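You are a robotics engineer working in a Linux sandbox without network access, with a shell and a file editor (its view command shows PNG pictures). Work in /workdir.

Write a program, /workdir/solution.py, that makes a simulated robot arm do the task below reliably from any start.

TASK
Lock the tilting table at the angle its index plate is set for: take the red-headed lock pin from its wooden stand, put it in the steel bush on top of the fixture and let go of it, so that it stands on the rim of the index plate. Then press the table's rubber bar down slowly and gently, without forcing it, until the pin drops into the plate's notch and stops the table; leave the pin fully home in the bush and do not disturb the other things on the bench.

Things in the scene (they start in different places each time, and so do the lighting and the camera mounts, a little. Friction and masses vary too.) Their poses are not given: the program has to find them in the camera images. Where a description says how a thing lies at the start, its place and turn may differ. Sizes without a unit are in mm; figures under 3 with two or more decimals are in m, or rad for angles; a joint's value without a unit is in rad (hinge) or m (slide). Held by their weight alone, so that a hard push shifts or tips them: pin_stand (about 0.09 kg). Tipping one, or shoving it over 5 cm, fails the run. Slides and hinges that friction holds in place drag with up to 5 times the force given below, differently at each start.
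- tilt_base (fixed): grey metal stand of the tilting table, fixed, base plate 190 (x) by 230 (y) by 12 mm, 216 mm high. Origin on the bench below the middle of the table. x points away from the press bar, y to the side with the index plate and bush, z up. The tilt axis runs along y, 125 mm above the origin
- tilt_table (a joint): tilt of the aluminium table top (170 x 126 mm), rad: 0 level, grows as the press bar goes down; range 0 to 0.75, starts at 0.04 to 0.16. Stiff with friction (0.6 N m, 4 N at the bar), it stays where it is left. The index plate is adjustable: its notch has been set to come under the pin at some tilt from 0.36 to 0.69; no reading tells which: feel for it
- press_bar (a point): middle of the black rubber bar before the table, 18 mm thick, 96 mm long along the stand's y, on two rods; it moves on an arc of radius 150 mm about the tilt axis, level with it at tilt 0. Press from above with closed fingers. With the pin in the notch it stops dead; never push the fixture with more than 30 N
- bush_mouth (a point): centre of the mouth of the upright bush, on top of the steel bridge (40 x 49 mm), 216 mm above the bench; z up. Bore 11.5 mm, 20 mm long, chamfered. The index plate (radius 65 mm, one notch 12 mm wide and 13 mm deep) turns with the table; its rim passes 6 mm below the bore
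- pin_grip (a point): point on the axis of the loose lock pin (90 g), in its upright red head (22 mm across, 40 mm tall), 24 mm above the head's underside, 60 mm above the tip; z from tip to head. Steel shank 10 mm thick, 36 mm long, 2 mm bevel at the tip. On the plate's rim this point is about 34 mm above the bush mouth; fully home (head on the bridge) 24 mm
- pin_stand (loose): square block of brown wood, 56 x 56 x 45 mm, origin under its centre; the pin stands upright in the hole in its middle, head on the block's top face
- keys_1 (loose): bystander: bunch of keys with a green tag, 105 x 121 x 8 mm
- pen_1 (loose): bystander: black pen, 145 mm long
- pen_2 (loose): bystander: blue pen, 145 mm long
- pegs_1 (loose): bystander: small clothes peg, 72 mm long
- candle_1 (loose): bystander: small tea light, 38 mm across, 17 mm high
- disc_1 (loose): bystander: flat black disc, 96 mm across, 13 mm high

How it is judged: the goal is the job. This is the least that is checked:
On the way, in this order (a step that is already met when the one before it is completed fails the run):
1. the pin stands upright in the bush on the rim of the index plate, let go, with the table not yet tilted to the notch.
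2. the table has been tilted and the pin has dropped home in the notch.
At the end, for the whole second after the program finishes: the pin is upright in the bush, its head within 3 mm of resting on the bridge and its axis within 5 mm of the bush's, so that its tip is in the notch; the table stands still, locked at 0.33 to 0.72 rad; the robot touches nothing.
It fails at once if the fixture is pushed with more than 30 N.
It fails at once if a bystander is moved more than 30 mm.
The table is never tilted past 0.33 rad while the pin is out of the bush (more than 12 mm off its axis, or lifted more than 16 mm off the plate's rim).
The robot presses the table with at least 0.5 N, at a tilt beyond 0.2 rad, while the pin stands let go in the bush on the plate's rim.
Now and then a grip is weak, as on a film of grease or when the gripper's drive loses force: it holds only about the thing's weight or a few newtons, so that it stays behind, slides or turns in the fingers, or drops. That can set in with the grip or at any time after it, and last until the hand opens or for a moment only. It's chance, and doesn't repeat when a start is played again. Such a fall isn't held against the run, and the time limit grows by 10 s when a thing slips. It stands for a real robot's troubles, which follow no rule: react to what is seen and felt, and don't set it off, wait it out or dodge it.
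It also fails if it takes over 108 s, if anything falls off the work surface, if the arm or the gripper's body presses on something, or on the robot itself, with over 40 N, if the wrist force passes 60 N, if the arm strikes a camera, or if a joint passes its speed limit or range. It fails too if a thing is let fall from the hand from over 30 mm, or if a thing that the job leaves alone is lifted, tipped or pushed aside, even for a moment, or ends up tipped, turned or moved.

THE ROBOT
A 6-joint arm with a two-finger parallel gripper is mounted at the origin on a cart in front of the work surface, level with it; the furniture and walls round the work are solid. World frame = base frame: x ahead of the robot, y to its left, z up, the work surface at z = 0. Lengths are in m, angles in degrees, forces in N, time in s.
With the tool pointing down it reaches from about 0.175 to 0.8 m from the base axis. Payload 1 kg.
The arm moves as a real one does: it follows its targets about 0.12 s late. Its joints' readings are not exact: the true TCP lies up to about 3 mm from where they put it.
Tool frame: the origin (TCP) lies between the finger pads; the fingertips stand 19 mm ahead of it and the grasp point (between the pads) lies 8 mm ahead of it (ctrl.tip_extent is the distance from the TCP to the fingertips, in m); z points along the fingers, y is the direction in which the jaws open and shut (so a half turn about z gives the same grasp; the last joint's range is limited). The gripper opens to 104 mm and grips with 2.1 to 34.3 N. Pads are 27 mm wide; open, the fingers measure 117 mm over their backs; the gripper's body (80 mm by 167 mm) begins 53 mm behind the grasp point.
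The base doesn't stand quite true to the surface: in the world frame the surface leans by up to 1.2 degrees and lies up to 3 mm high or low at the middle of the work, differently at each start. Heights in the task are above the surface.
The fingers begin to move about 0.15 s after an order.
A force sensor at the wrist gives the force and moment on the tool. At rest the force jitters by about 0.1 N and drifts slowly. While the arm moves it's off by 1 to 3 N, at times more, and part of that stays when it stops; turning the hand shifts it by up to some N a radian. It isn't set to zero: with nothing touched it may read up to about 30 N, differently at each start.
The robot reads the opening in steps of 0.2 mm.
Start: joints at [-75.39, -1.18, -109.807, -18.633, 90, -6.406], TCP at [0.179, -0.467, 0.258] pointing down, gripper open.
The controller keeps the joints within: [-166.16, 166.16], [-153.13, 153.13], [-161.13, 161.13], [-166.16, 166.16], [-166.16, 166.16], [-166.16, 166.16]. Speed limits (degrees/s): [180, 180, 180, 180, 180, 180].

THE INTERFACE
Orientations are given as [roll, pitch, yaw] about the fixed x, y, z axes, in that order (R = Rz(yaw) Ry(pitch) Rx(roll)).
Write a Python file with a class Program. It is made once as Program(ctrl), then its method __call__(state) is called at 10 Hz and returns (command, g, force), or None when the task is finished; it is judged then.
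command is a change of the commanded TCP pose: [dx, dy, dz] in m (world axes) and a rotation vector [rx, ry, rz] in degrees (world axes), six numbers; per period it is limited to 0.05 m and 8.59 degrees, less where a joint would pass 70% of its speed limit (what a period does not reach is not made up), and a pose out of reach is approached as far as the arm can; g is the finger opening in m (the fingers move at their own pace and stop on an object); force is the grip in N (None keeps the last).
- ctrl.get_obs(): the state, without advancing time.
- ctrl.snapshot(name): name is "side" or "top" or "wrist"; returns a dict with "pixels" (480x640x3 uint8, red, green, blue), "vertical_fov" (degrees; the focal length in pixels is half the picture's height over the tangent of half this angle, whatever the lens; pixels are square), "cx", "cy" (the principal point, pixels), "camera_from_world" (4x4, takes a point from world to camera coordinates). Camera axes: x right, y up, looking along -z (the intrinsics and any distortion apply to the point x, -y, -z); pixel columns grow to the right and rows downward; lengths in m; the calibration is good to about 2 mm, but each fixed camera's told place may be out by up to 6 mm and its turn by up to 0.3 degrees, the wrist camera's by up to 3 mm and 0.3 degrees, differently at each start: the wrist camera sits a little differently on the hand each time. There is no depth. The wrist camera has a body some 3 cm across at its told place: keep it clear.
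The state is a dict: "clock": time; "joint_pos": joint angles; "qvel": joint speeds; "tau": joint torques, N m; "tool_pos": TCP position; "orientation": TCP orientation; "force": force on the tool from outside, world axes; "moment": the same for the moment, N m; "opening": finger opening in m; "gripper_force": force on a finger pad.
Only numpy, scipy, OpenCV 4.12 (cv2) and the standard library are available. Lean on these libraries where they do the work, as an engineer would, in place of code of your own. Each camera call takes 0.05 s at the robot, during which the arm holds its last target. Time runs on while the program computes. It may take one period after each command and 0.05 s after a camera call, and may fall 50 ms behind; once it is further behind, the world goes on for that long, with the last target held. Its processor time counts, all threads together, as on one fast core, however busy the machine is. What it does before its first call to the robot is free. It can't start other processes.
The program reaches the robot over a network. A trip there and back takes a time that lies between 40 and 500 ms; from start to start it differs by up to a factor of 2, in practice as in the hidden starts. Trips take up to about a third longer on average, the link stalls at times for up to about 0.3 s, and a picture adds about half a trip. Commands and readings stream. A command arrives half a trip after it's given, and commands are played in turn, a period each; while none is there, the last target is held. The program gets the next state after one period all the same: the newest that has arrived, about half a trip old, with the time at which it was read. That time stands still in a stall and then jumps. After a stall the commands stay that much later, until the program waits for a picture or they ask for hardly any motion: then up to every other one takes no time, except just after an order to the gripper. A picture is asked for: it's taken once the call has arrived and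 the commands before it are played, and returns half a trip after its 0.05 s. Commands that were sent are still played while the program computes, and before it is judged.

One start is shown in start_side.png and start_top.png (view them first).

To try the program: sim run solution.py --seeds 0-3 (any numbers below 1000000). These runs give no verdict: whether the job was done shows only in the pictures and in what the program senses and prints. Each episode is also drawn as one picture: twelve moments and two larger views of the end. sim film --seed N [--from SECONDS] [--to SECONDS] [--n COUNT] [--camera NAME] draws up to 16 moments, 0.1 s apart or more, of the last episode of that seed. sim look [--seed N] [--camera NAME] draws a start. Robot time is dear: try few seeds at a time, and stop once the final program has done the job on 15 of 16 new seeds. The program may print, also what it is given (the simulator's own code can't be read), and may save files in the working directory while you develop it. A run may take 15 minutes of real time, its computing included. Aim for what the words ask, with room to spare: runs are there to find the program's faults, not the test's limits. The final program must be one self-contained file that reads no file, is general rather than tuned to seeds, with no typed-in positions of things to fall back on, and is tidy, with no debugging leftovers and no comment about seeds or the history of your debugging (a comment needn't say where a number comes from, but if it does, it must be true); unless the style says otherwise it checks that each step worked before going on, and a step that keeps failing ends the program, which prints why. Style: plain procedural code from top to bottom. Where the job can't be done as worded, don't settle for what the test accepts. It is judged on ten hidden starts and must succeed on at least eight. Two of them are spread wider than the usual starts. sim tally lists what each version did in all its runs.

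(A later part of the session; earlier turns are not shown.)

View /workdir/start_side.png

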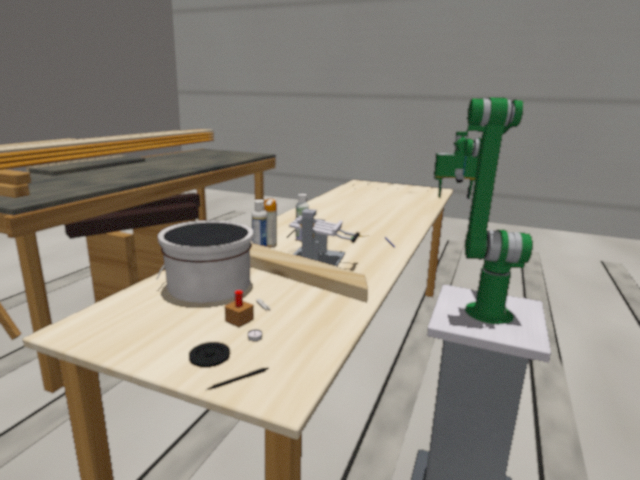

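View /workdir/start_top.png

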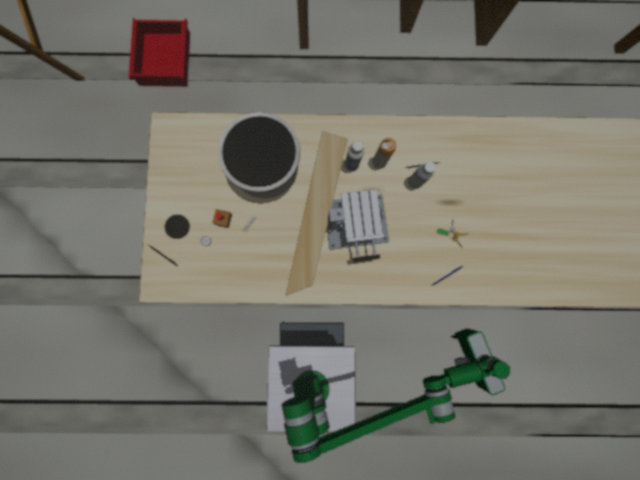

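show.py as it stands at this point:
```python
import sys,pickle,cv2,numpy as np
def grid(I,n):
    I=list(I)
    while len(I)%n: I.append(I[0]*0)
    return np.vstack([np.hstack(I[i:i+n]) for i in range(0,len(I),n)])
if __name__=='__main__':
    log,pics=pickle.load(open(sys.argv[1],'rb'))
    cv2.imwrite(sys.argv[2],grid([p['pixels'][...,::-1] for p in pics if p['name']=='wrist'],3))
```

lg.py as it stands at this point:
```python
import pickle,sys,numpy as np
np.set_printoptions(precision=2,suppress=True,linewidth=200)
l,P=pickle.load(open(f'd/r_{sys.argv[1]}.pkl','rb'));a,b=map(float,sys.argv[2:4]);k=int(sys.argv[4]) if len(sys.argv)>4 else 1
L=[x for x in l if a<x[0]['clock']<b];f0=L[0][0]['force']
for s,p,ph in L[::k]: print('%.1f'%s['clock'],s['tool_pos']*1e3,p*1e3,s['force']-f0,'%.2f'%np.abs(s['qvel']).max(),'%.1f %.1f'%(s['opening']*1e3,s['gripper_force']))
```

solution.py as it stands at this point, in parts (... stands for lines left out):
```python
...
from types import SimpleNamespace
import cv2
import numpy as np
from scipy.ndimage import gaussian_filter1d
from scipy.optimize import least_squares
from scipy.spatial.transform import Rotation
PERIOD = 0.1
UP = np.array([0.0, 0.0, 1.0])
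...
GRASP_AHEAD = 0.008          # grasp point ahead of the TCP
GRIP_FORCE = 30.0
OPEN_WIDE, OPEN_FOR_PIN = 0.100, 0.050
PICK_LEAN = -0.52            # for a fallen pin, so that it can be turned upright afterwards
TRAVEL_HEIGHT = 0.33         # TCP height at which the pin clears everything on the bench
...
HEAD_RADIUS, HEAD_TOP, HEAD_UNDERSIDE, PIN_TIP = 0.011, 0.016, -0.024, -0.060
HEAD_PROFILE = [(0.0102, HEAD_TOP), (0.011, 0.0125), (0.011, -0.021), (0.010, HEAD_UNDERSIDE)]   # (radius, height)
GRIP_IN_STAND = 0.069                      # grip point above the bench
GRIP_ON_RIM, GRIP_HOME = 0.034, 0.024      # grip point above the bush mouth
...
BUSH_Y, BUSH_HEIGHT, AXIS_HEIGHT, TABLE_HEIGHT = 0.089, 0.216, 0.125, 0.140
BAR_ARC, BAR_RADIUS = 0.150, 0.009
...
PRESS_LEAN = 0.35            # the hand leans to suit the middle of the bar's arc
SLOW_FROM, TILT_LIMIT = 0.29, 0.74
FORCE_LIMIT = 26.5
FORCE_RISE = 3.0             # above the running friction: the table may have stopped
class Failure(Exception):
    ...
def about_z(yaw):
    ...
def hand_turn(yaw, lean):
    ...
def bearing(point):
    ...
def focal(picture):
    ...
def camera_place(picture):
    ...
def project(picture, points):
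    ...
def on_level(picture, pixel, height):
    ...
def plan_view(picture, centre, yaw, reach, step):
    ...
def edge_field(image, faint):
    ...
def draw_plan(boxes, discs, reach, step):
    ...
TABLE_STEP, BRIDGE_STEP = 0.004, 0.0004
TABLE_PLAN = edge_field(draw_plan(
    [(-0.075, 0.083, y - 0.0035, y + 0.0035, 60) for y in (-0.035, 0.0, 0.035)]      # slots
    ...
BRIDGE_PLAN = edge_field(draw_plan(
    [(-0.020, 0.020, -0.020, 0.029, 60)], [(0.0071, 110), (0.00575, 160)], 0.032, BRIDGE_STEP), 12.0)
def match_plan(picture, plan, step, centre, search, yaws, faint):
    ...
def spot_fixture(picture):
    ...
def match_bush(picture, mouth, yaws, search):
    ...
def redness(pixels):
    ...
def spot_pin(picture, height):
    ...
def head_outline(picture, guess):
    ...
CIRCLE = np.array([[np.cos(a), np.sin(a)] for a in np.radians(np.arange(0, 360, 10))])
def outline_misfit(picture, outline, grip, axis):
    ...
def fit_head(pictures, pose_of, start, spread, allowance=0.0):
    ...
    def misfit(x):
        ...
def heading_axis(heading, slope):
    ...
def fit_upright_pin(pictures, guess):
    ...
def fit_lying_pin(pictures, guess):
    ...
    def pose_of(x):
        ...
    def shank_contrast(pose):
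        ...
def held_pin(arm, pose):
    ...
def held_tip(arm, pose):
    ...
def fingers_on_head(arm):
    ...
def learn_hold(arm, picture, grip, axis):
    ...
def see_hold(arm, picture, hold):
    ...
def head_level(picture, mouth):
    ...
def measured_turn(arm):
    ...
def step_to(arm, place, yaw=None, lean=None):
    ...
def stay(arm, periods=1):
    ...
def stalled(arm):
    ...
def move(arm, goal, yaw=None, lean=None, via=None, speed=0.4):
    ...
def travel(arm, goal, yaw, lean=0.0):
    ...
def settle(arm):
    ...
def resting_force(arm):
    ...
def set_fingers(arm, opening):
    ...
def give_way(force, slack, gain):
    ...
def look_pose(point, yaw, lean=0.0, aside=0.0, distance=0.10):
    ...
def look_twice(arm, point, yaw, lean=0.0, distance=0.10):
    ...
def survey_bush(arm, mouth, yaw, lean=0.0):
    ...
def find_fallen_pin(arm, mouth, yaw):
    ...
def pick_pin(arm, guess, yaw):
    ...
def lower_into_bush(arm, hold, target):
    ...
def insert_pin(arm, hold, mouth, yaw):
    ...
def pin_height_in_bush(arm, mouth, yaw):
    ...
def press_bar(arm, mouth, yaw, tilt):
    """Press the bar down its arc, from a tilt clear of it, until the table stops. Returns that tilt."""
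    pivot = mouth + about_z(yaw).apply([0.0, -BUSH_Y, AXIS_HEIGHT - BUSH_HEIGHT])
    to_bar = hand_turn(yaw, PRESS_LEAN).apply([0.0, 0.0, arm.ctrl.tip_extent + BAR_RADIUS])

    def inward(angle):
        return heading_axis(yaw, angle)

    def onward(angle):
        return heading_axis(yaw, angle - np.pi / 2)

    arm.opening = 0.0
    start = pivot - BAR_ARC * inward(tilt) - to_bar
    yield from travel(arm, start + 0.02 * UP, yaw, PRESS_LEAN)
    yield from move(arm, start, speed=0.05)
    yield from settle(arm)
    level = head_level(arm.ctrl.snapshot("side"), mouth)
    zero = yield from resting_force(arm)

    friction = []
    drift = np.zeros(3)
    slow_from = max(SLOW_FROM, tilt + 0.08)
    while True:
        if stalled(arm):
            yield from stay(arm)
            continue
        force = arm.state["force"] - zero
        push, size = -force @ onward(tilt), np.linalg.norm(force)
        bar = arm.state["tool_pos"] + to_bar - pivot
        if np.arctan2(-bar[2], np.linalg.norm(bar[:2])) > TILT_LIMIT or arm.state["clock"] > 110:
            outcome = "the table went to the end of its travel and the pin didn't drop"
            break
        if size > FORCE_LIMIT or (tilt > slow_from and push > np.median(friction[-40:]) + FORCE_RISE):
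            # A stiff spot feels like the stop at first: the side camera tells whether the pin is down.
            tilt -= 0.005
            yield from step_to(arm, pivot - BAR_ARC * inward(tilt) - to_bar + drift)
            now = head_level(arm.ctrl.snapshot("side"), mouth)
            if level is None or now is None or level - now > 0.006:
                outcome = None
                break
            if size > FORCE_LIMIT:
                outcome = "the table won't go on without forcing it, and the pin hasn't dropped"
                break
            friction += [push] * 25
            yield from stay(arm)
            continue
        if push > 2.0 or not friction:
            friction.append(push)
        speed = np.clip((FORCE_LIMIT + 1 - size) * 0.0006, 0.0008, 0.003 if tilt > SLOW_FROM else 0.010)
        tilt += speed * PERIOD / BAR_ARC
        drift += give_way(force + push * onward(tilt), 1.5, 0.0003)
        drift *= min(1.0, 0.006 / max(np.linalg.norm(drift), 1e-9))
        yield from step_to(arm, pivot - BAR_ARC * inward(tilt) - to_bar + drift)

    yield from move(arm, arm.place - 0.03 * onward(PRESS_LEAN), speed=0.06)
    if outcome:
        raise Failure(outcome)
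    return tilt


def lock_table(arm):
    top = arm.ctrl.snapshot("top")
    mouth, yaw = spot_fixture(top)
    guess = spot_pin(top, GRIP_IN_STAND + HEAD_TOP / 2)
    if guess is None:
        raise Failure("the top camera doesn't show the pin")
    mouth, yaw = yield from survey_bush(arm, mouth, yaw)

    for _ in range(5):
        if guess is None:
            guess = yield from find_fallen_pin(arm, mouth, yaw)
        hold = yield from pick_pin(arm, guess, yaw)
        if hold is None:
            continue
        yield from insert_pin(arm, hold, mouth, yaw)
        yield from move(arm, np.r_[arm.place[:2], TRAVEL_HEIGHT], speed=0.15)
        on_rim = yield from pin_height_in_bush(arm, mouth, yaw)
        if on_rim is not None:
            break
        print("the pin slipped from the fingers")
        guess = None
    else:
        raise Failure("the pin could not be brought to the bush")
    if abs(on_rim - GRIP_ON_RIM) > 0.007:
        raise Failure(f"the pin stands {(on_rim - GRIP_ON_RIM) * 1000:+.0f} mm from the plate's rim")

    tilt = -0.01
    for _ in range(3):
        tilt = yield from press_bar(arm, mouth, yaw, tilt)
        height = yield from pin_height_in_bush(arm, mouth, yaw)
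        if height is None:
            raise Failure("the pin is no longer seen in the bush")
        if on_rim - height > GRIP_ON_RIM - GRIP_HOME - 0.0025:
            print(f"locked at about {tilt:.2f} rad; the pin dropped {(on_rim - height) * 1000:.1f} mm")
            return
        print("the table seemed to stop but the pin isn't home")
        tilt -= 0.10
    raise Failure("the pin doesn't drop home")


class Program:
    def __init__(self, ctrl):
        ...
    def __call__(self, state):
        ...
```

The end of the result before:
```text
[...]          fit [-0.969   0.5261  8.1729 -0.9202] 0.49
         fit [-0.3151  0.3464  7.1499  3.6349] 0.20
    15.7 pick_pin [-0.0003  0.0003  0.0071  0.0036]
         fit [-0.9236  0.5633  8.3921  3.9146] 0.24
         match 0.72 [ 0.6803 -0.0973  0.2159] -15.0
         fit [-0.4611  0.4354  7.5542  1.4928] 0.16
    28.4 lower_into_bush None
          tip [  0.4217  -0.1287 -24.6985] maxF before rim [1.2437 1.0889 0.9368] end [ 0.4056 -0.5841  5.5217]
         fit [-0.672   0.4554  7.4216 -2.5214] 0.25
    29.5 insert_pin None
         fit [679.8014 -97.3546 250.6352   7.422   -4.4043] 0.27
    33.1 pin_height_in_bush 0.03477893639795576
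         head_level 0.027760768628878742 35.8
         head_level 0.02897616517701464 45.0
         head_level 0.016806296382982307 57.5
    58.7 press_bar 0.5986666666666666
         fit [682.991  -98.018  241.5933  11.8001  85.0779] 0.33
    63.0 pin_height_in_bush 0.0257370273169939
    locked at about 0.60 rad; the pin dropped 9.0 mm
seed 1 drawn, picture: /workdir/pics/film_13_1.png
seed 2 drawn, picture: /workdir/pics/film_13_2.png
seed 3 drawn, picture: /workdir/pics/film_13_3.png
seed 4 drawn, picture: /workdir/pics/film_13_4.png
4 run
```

```bash
cd /workdir; cat > pf.py <<'E'
import pickle,sys,cv2,numpy as np
from show import grid
I=[]
for t in sys.argv[1:]:
    l,P=pickle.load(open(f'd/r_{t}.pkl','rb'));L=[x[0] for x in l if x[2]=='press_bar'];t0=[p for p in P if p['name']=='side'][0]['st']['clock']
    L=[s for s in L if s['clock']>t0];F=np.array([s['force'] for s in L]);F-=F[1:4].mean(0);T=np.array([s['clock'] for s in L])-t0
    v=np.full((360,480,3),255,np.uint8)
    for k in range(-5,31,5): cv2.line(v,(0,310-k*10),(480,310-k*10),(200,200,200));cv2.putText(v,str(k),(0,310-k*10),0,.4,(0,0,0))
    for y,c in [(F[:,0],(0,0,255)),(F[:,1],(0,160,0)),(np.linalg.norm(F,axis=1),(0,0,0))]: cv2.polylines(v,[np.int32(np.c_[T*14+20,310-y*10])],False,c)
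    cv2.putText(v,t,(200,20),0,.6,(0,0,0));I.append(v)
cv2.imwrite('a.png',grid(I,4))
E
python3 pf.py 2416 626 7617 18954
```

View /workdir/a.png

View /workdir/pics/film_13_3.png

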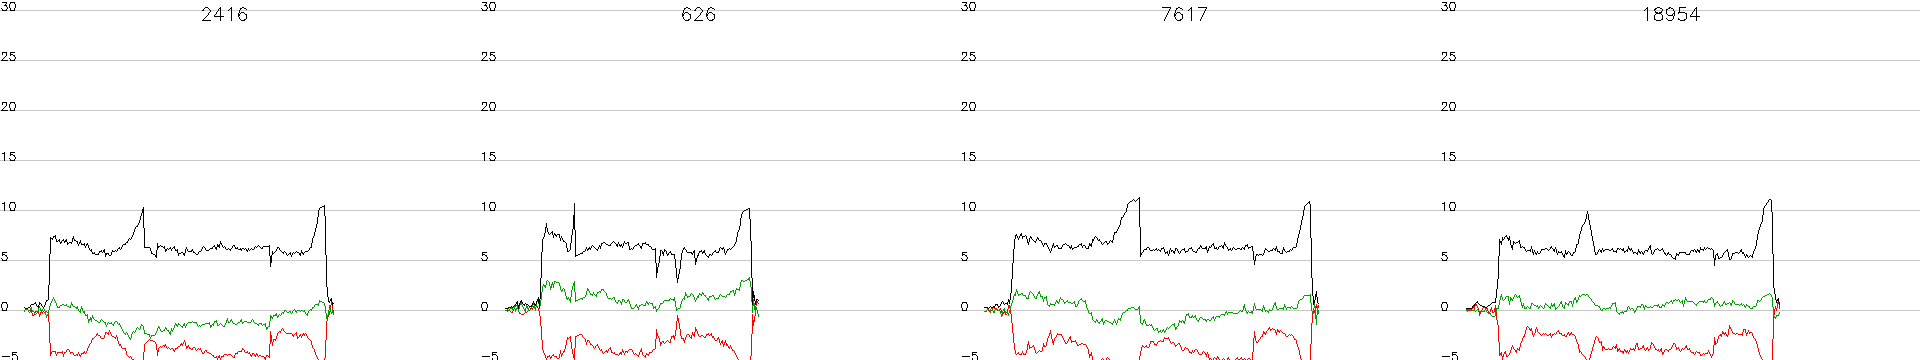

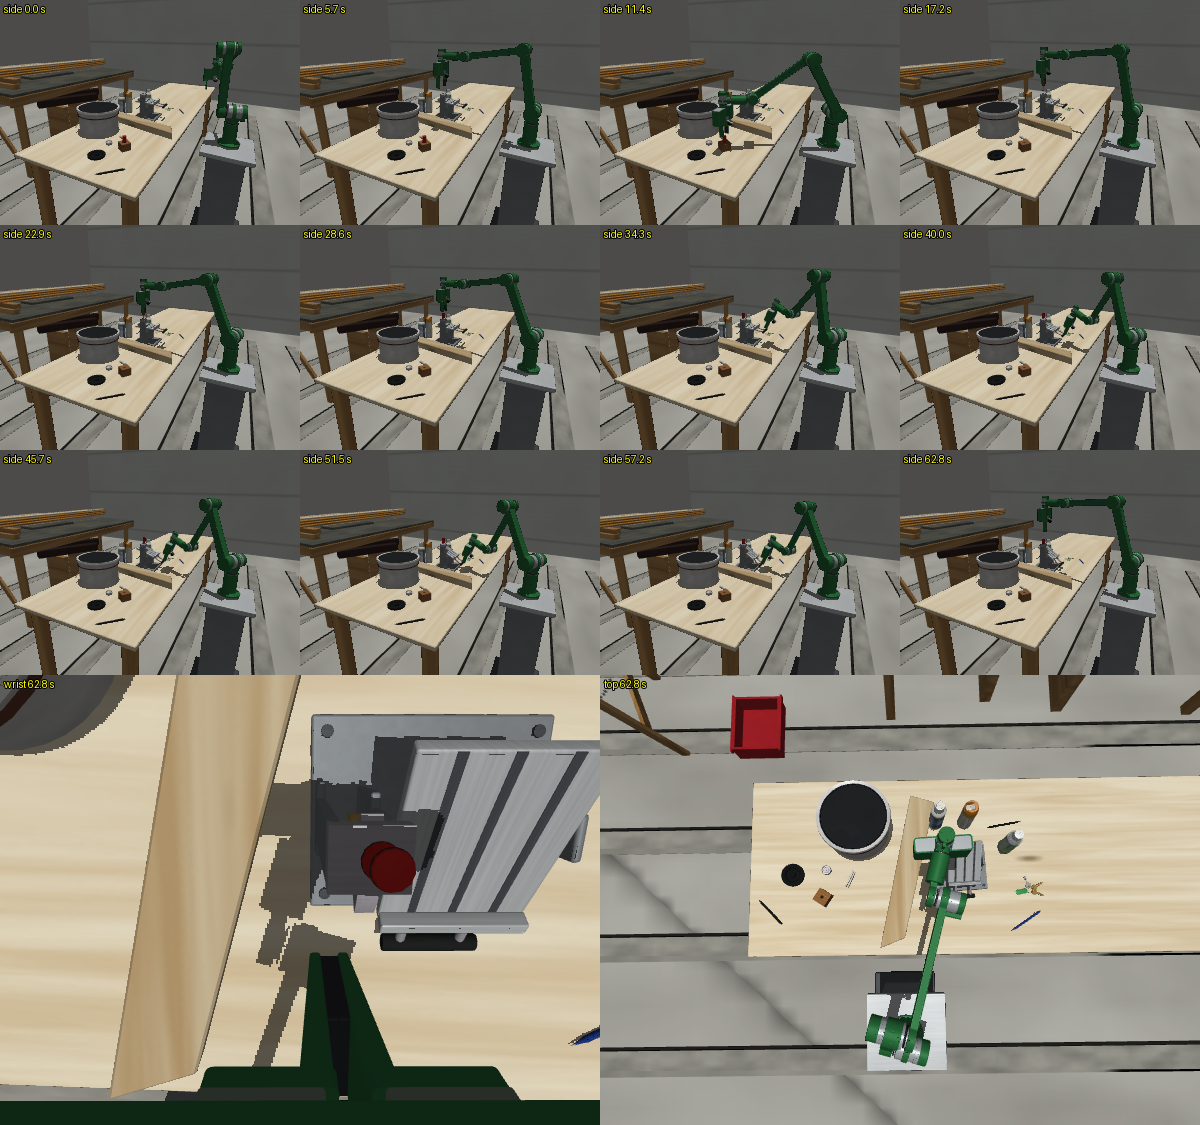

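```bash
cd /workdir; python3 - <<'E'
s=open('solution.py').read()
def sub(a,b):
    global s
    assert a in s,a
    s=s.replace(a,b)
sub('''            if level is None or now is None or level - now > 0.006:
                outcome = None
                break
            if size > FORCE_LIMIT:
                outcome = "the table won't go on without forcing it, and the pin hasn't dropped"
                break
''','''            if size > FORCE_LIMIT or level is None or now is None or level - now > 0.006:
                break
''')
sub('''        if np.arctan2(-bar[2], np.linalg.norm(bar[:2])) > TILT_LIMIT or arm.state["clock"] > 110:
            outcome = "the table went to the end of its travel and the pin didn't drop"
            break
''','''        reached = np.arctan2(-bar[2], np.linalg.norm(bar[:2]))
        if reached > TILT_LIMIT or tilt > TILT_LIMIT + 0.1:
            break
''')
sub('''    if outcome:
        raise Failure(outcome)
    return tilt
''','''    return reached
''')
sub('''        print("the table seemed to stop but the pin isn't home")
        tilt -= 0.10
    raise Failure("the pin doesn't drop home")''','''        if tilt > TILT_LIMIT:
            raise Failure("the table went to the end of its travel and the pin didn't drop")
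        print("the table stopped but the pin isn't home")
        tilt -= 0.06
    raise Failure("the pin doesn't drop home, and the table won't go on without forcing it")''')
sub("slow_from = max(SLOW_FROM, tilt + 0.08)","watch_from = max(SLOW_FROM, tilt + 0.08)")
sub("tilt > slow_from","tilt > watch_from")
open('solution.py','w').write(s)
E
cat solution.py dbg.py > t.py; sim run t.py --seeds 5-14 > o1.txt; grep -v -e '^ *match' -e '^ *fit' -e drawn o1.txt; grep -e '^ *match' o1.txt | awk '{printf $2" "}'
```

```text
seed 5: ran (60.64 s, 0.35 s of it while the program computed)
  peaks (forces smoothed over 0.04 s; joint_speed as a share of its limit): {'wrist_N': 11.09, 'joint_speed': 0.5}
  printed:
    tag 3712
    4.7 survey_bush (array([ 0.658 , -0.0685,  0.2134]), np.float64(-0.13962634015954636))
    13.2 pick_pin [-0.0002  0.0012  0.008  -0.011 ]
    26.0 lower_into_bush None
          tip [  0.0805   0.0105 -26.8747] maxF before rim [0.8541 0.927  0.8276] end [0.1355 0.194  5.548 ]
    26.8 insert_pin None
    30.2 pin_height_in_bush 0.03458102723238726
         head_level 0.036445497207766006 32.7
         head_level 0.03409078118473773 42.2
         head_level 0.02445940363537964 54.7
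    55.7 press_bar 0.6066134237345934
    59.1 pin_height_in_bush 0.02559167739572424
    locked at about 0.61 rad; the pin dropped 9.0 mm
seed 6: ran (57.0 s, 0.33 s of it while the program computed)
  peaks (forces smoothed over 0.04 s; joint_speed as a share of its limit): {'wrist_N': 10.94, 'joint_speed': 0.46}
  printed:
    tag 8448
    4.4 survey_bush (array([ 0.6217, -0.1355,  0.221 ]), np.float64(-0.07853981633974483))
    12.8 pick_pin [0.0006 0.0013 0.0071 0.0028]
    26.0 lower_into_bush None
          tip [  0.2086  -0.2018 -27.3253] maxF before rim [0.7005 1.3869 0.6936] end [ 0.0085 -0.8042  5.2222]
    26.8 insert_pin None
    29.7 pin_height_in_bush 0.03301374151308928
         head_level 0.029451115370870026 32.2
         head_level 0.029324191067262306 38.6
         head_level 0.020996814517182914 51.0
    52.1 press_bar 0.5441249072074245
    55.4 pin_height_in_bush 0.023804106541684134
    locked at about 0.54 rad; the pin dropped 9.2 mm
seed 7: ran (55.68 s, 0.33 s of it while the program computed)
  peaks (forces smoothed over 0.04 s; joint_speed as a share of its limit): {'wrist_N': 10.98, 'joint_speed': 0.48}
  printed:
    tag 4513
    4.8 survey_bush (array([ 0.6424, -0.057 ,  0.2191]), np.float64(-0.16580627893946132))
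    14.2 pick_pin [ 0.0002 -0.0004  0.0073  0.002 ]
    27.8 lower_into_bush None
          tip [  0.2809   0.11   -25.5353] maxF before rim [0.6988 0.7301 0.8802] end [-0.6494 -0.4268  6.076 ]
    28.8 insert_pin None
    31.9 pin_height_in_bush 0.03376875493969686
         head_level 0.03459591575019562 34.5
         head_level 0.024759117050520186 49.6
    50.7 press_bar 0.480213935545852
    54.1 pin_height_in_bush 0.025304613927494862
    locked at about 0.48 rad; the pin dropped 8.5 mm
seed 8: ran (63.7 s, 0.35 s of it while the program computed)
  peaks (forces smoothed over 0.04 s; joint_speed as a share of its limit): {'wrist_N': 8.27, 'joint_speed': 0.47}
  printed:
    tag 323
    5.0 survey_bush (array([ 0.5923, -0.0439,  0.2172]), np.float64(0.16580627893946132))
    14.0 pick_pin [-0.0001 -0.0007  0.0076  0.0017]
    27.5 lower_into_bush None
          tip [  0.5483   0.111  -26.6029] maxF before rim [1.259  0.8719 0.6159] end [-0.4505  0.1002  6.3318]
    28.6 insert_pin None
    32.1 pin_height_in_bush 0.03433672312929842
         head_level 0.03828857359010613 34.8
         head_level 0.03866594319051921 44.7
         head_level 0.028311679872046143 57.3
    58.4 press_bar 0.6163659869977116
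    62.0 pin_height_in_bush 0.025367354798331743
    locked at about 0.62 rad; the pin dropped 9.0 mm
seed 9: ran (61.84 s, 0.35 s of it while the program computed)
  peaks (forces smoothed over 0.04 s; joint_speed as a share of its limit): {'wrist_N': 11.57, 'joint_speed': 0.4}
  printed:
    tag 8408
    5.6 survey_bush (array([ 0.6393, -0.1212,  0.2168]), np.float64(0.16580627893946132))
    15.2 pick_pin [-0.0012  0.0016  0.0091  0.0293]
    26.6 lower_into_bush None
          tip [-1.9743  0.2903 -2.2311] maxF before rim [1.7989 0.917  6.7021] end [-0.1299  0.6111 -0.5121]
    the pin went only 1 mm into the bush
    36.1 lower_into_bush None
          tip [  0.1539   0.098  -26.7221] maxF before rim [1.1653 0.8536 0.8731] end [-0.1649  0.0946  5.2888]
    36.9 insert_pin None
    40.1 pin_height_in_bush 0.03533683386052233
         head_level 0.01945506604444596 42.6
         head_level 0.009948360681956465 55.2
    56.2 press_bar 0.4388308873305859
    60.2 pin_height_in_bush None
    stopped: the pin is no longer seen in the bush
seed 10: ran (66.2 s, 0.33 s of it while the program computed)
  peaks (forces smoothed over 0.04 s; joint_speed as a share of its limit): {'wrist_N': 10.3, 'joint_speed': 0.47}
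  printed:
    tag 5409
    5.0 survey_bush (array([ 0.6947, -0.1604,  0.2131]), np.float64(-0.20943951023931956))
    13.9 pick_pin [-0.0021 -0.0015  0.0089  0.0106]
    27.5 lower_into_bush None
          tip [ -0.2749   0.2306 -25.6713] maxF before rim [0.6424 0.8498 0.7257] end [ 0.9974 -0.207   3.2195]
    28.4 insert_pin None
    31.9 pin_height_in_bush 0.034824343529103796
         head_level 0.027151627401583577 34.8
         head_level 0.02635848362281628 47.6
         head_level 0.017266103722880562 60.2
    61.2 press_bar 0.6715134672310774
    64.6 pin_height_in_bush 0.0255900209274684
    locked at about 0.67 rad; the pin dropped 9.2 mm
seed 11: ran (53.86 s, 0.37 s of it while the program computed)
  peaks (forces smoothed over 0.04 s; joint_speed as a share of its limit): {'wrist_N': 11.16, 'joint_speed': 0.48}
  printed:
    tag 12613
    3.9 survey_bush (array([ 0.5725, -0.2158,  0.2159]), np.float64(-0.29670597283903605))
    13.2 pick_pin [-0.0003  0.0013  0.0077 -0.0136]
    26.5 lower_into_bush None
          tip [  0.1115  -0.1915 -26.6241] maxF before rim [0.7554 0.9411 0.5715] end [-0.6683 -0.1835  5.4244]
    27.3 insert_pin None
    30.7 pin_height_in_bush 0.03386656458410647
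         head_level 0.03358969327134215 33.2
         head_level 0.02274572608664729 47.0
    48.1 press_bar 0.46120570450721476
    52.3 pin_height_in_bush 0.024855465400806465
    locked at about 0.46 rad; the pin dropped 9.0 mm
seed 12: ran (66.13 s, 0.33 s of it while the program computed)
  peaks (forces smoothed over 0.04 s; joint_speed as a share of its limit): {'wrist_N': 10.7, 'joint_speed': 0.54}
  printed:
    tag 6577
    5.3 survey_bush (array([ 0.615 , -0.0471,  0.2219]), np.float64(-0.2007128639793479))
    14.2 pick_pin [ 0.0001  0.0002  0.0076 -0.0102]
    27.0 lower_into_bush None
          tip [  0.0957   0.099  -26.0938] maxF before rim [0.704  1.1556 0.78  ] end [-0.178  -0.376   5.1846]
    27.8 insert_pin None
    30.9 pin_height_in_bush 0.034122458009883144
         head_level 0.03190020395597828 33.7
         head_level 0.03267804689980135 47.5
         head_level 0.022954820510734233 60.0
    61.0 press_bar 0.6903965681294434
    64.6 pin_height_in_bush 0.025739307747364132
    locked at about 0.69 rad; the pin dropped 8.4 mm
seed 13: ran (52.18 s, 0.36 s of it while the program computed)
  peaks (forces smoothed over 0.04 s; joint_speed as a share of its limit): {'wrist_N': 12.21, 'joint_speed': 0.46}
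  printed:
    tag 4035
    4.9 survey_bush (array([ 0.6642, -0.0616,  0.2155]), np.float64(-0.148352986419518))
    13.7 pick_pin [-0.0005  0.002   0.0079 -0.0044]
    26.1 lower_into_bush None
          tip [  0.1493  -0.1266 -25.5194] maxF before rim [0.77   0.6561 1.1526] end [-0.042   0.3051  5.6499]
    27.1 insert_pin None
    30.9 pin_height_in_bush 0.035578052065729227
         head_level 0.031271617347986634 33.4
         head_level 0.021900214872756493 46.0
    47.1 press_bar 0.43144128903569506
    50.5 pin_height_in_bush 0.02661881952554815
    locked at about 0.43 rad; the pin dropped 9.0 mm
seed 14: ran (64.3 s, 0.36 s of it while the program computed)
  peaks (forces smoothed over 0.04 s; joint_speed as a share of its limit): {'wrist_N': 10.63, 'joint_speed': 0.41}
  printed:
    tag 10419
    5.8 survey_bush (array([ 0.6253, -0.1136,  0.2185]), np.float64(0.20943951023931956))
    15.4 pick_pin [-0.0002  0.0011  0.0083 -0.0057]
    30.1 lower_into_bush None
          tip [ -1.2286  -0.2926 -27.024 ] maxF before rim [1.0359 0.5328 0.5369] end [ 0.2324 -0.1228  1.6074]
    31.1 insert_pin None
    34.5 pin_height_in_bush 0.035402086438698466
         head_level 0.03032259213106957 37.1
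         head_level 0.03137772563530239 45.2
         head_level 0.02065591183862487 57.5
    58.6 press_bar 0.5733565417798677
    62.6 pin_height_in_bush 0.026075106397211056
    locked at about 0.57 rad; the pin dropped 9.3 mm
10 run
0.82 0.84 0.86 0.80 0.85 0.76 0.81 0.86 0.87 0.81 0.78 0.84 0.83 0.85 0.84 0.85 0.86 0.84 0.79 0.80 0.81 0.82 0.89 0.89 0.80 0.77 0.82 0.75 0.73 0.74 0.72 0.74 0.90 0.87 0.90 0.81 0.85 0.81 0.78 0.81 0.80 0.82 0.84 0.82 0.83 0.81 0.83 0.65 0.65 0.67
```

```bash
cd /workdir; sed -n '/^seed 9:/,/^seed 10:/p' o1.txt; python3 - <<'E'
import pickle,cv2,numpy as np,solution as S
from show import grid
l,P=pickle.load(open('d/r_8408.pkl','rb'));W=[p for p in P if p['name']=='wrist']
cv2.imwrite('m.png',grid([p['pixels'][...,::-1] for p in W[2:8]+W[-3:]],3))
E
python3 lg.py 8408 21 27 2; sim tally | tail -3
```

View /workdir/m.png

```text
seed 9: ran (61.84 s, 0.35 s of it while the program computed)
  peaks (forces smoothed over 0.04 s; joint_speed as a share of its limit): {'wrist_N': 11.57, 'joint_speed': 0.4}
  printed:
    tag 8408
         match 0.81 [ 0.6593 -0.2059  0.14  ] 8.0
         match 0.82 [ 0.6592 -0.2055  0.14  ] 8.0
         match 0.89 [ 0.6394 -0.1212  0.216 ] 9.0
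         match 0.89 [ 0.6389 -0.1215  0.216 ] 10.0
    5.6 survey_bush (array([ 0.6393, -0.1212,  0.2168]), np.float64(0.16580627893946132))
         fit [436.9231 499.6871  69.5756 -24.648   37.3536] 1.57
         fit [-0.7789  1.8539  9.0762  1.8392] 0.71
         fit [-1.2065  1.6387  9.0839 29.2901] 0.50
    15.2 pick_pin [-0.0012  0.0016  0.0091  0.0293]
         fit [-1.5452  1.8446  9.8472 34.4353] 0.51
         match 0.80 [ 0.6395 -0.1214  0.2168] 9.5
         fit [-1.6449  1.8746  9.8421 34.932 ] 0.41
    26.6 lower_into_bush None
          tip [-1.9743  0.2903 -2.2311] maxF before rim [1.7989 0.917  6.7021] end [-0.1299  0.6111 -0.5121]
         fit [-1.3505  1.7782  9.0185 37.2535] 0.45
    the pin went only 1 mm into the bush
         fit [-1.4842  1.8001  9.9535 42.9183] 0.34
    36.1 lower_into_bush None
          tip [  0.1539   0.098  -26.7221] maxF before rim [1.1653 0.8536 0.8731] end [-0.1649  0.0946  5.2888]
         fit [-1.424   1.7893  9.1763 40.7166] 0.45
    36.9 insert_pin None
         fit [ 640.3664 -120.5493  252.1331  -24.7913   30.0039] 1.40
    40.1 pin_height_in_bush 0.03533683386052233
         head_level 0.01945506604444596 42.6
         head_level 0.009948360681956465 55.2
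    56.2 press_bar 0.4388308873305859
         fit [ 641.2232 -121.2615  243.3854  -72.4684  203.5234] 2.39
    60.2 pin_height_in_bush None
    stopped: the pin is no longer seen in the bush
seed 10: ran (66.2 s, 0.33 s of it while the program computed)
21.2 [ 640.79 -118.38  296.83] [ 640.42 -119.37  296.69] [0. 0. 0.] 0.16 21.3 30.0
21.4 [ 640.77 -118.38  296.72] [ 640.42 -119.37  296.69] [-0.06  0.18  0.03] 0.06 21.3 30.0
21.6 [ 640.76 -118.36  296.66] [ 640.37 -119.57  295.69] [-0.03  0.34  0.06] 0.24 21.3 30.0
21.8 [ 640.73 -118.36  295.74] [ 640.32 -119.77  294.69] [0.13 0.42 0.23] 0.83 21.3 30.0
22.0 [ 640.73 -118.34  294.76] [ 640.27 -119.98  293.69] [-0.1   0.11  0.02] 0.83 21.3 30.0
22.2 [ 640.72 -118.38  293.77] [ 640.23 -120.18  292.69] [-0.2   0.29 -0.36] 0.73 21.3 30.0
22.4 [ 640.63 -118.87  292.78] [ 640.19 -120.36  291.69] [0.28 0.4  0.07] 0.73 21.3 30.0
22.6 [ 640.54 -119.27  291.77] [ 640.17 -120.45  290.69] [ 0.19  0.2  -0.06] 0.78 21.3 30.0
22.8 [ 640.51 -119.43  290.78] [ 640.16 -120.48  289.69] [-0.24 -0.28  0.5 ] 0.75 21.3 30.0
23.0 [ 640.5  -119.47  289.77] [ 640.16 -120.49  288.69] [-0.51  0.18  0.16] 0.67 21.3 30.0
23.2 [ 640.49 -119.47  288.77] [ 640.15 -120.49  287.69] [-0.12  0.32  0.16] 0.78 21.3 30.0
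23.4 [ 640.49 -119.47  287.76] [ 640.15 -120.49  286.79] [-0.31  0.74  0.06] 0.72 21.3 30.0
23.6 [ 640.49 -119.48  286.86] [ 640.15 -120.5   285.99] [0.14 0.03 0.12] 0.63 21.3 30.0
23.8 [ 640.49 -119.47  286.05] [ 640.15 -120.5   285.19] [ 0.17  0.12 -0.31] 0.62 21.3 30.0
24.0 [ 640.64 -119.49  285.87] [ 640.15 -120.5   284.39] [-0.7   0.16  1.29] 0.71 21.3 30.0
24.2 [ 640.82 -119.49  285.71] [ 640.14 -120.49  283.59] [-1.19  0.48  2.79] 0.73 21.3 30.0
24.4 [ 640.98 -119.47  285.55] [ 640.08 -120.47  283.55] [-1.57  0.74  5.09] 0.38 21.3 30.0
24.6 [ 640.99 -119.47  285.45] [ 639.97 -120.43  283.81] [-1.85  0.44  6.61] 0.04 21.3 30.0
24.8 [ 640.98 -119.47  285.44] [ 639.86 -120.4   284.22] [-1.87  0.53  6.67] 0.07 21.3 30.0
25.0 [ 640.97 -119.47  285.43] [ 639.74 -120.37  284.64] [-1.63  0.42  6.52] 0.11 21.3 30.0
25.2 [ 640.88 -119.47  285.38] [ 639.63 -120.33  285.07] [-1.67  0.47  7.14] 0.13 21.3 30.0
25.4 [ 640.8  -119.48  285.33] [ 639.54 -120.3   285.58] [-1.37  0.44  7.89] 0.14 21.3 30.0
25.6 [ 640.65 -119.47  285.29] [ 639.47 -120.29  286.15] [-1.02  0.54  7.58] 0.48 21.3 30.0
25.8 [ 640.5  -119.49  285.33] [ 639.45 -120.28  286.67] [-0.84  0.05  6.52] 0.35 21.3 30.0
26.0 [ 640.37 -119.5   285.35] [ 639.45 -120.28  287.04] [-0.3  -0.11  6.05] 0.26 21.3 30.0
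26.2 [ 639.96 -119.49  285.4 ] [ 639.45 -120.28  287.32] [ 0.94 -0.19  4.39] 1.84 21.3 30.0
26.4 [ 638.78 -119.29  284.25] [ 639.45 -120.28  287.32] [0.32 0.16 0.73] 0.57 21.3 30.0
26.6 [ 638.94 -119.29  284.46] [ 639.45 -120.28  287.32] [-0.2   0.44 -0.08] 0.46 21.3 30.0
version 6, t.py: 4 runs, on seeds 1-4; peak wrist force 11 N, highest fall 2 mm, largest shift of a thing to be left alone 2 mm
version 7, t.py: 10 runs, on seeds 5-14; peak wrist force 12 N, highest fall 3 mm, largest shift of a thing to be left alone 3 mm
The program as it stands hasn't run.
```

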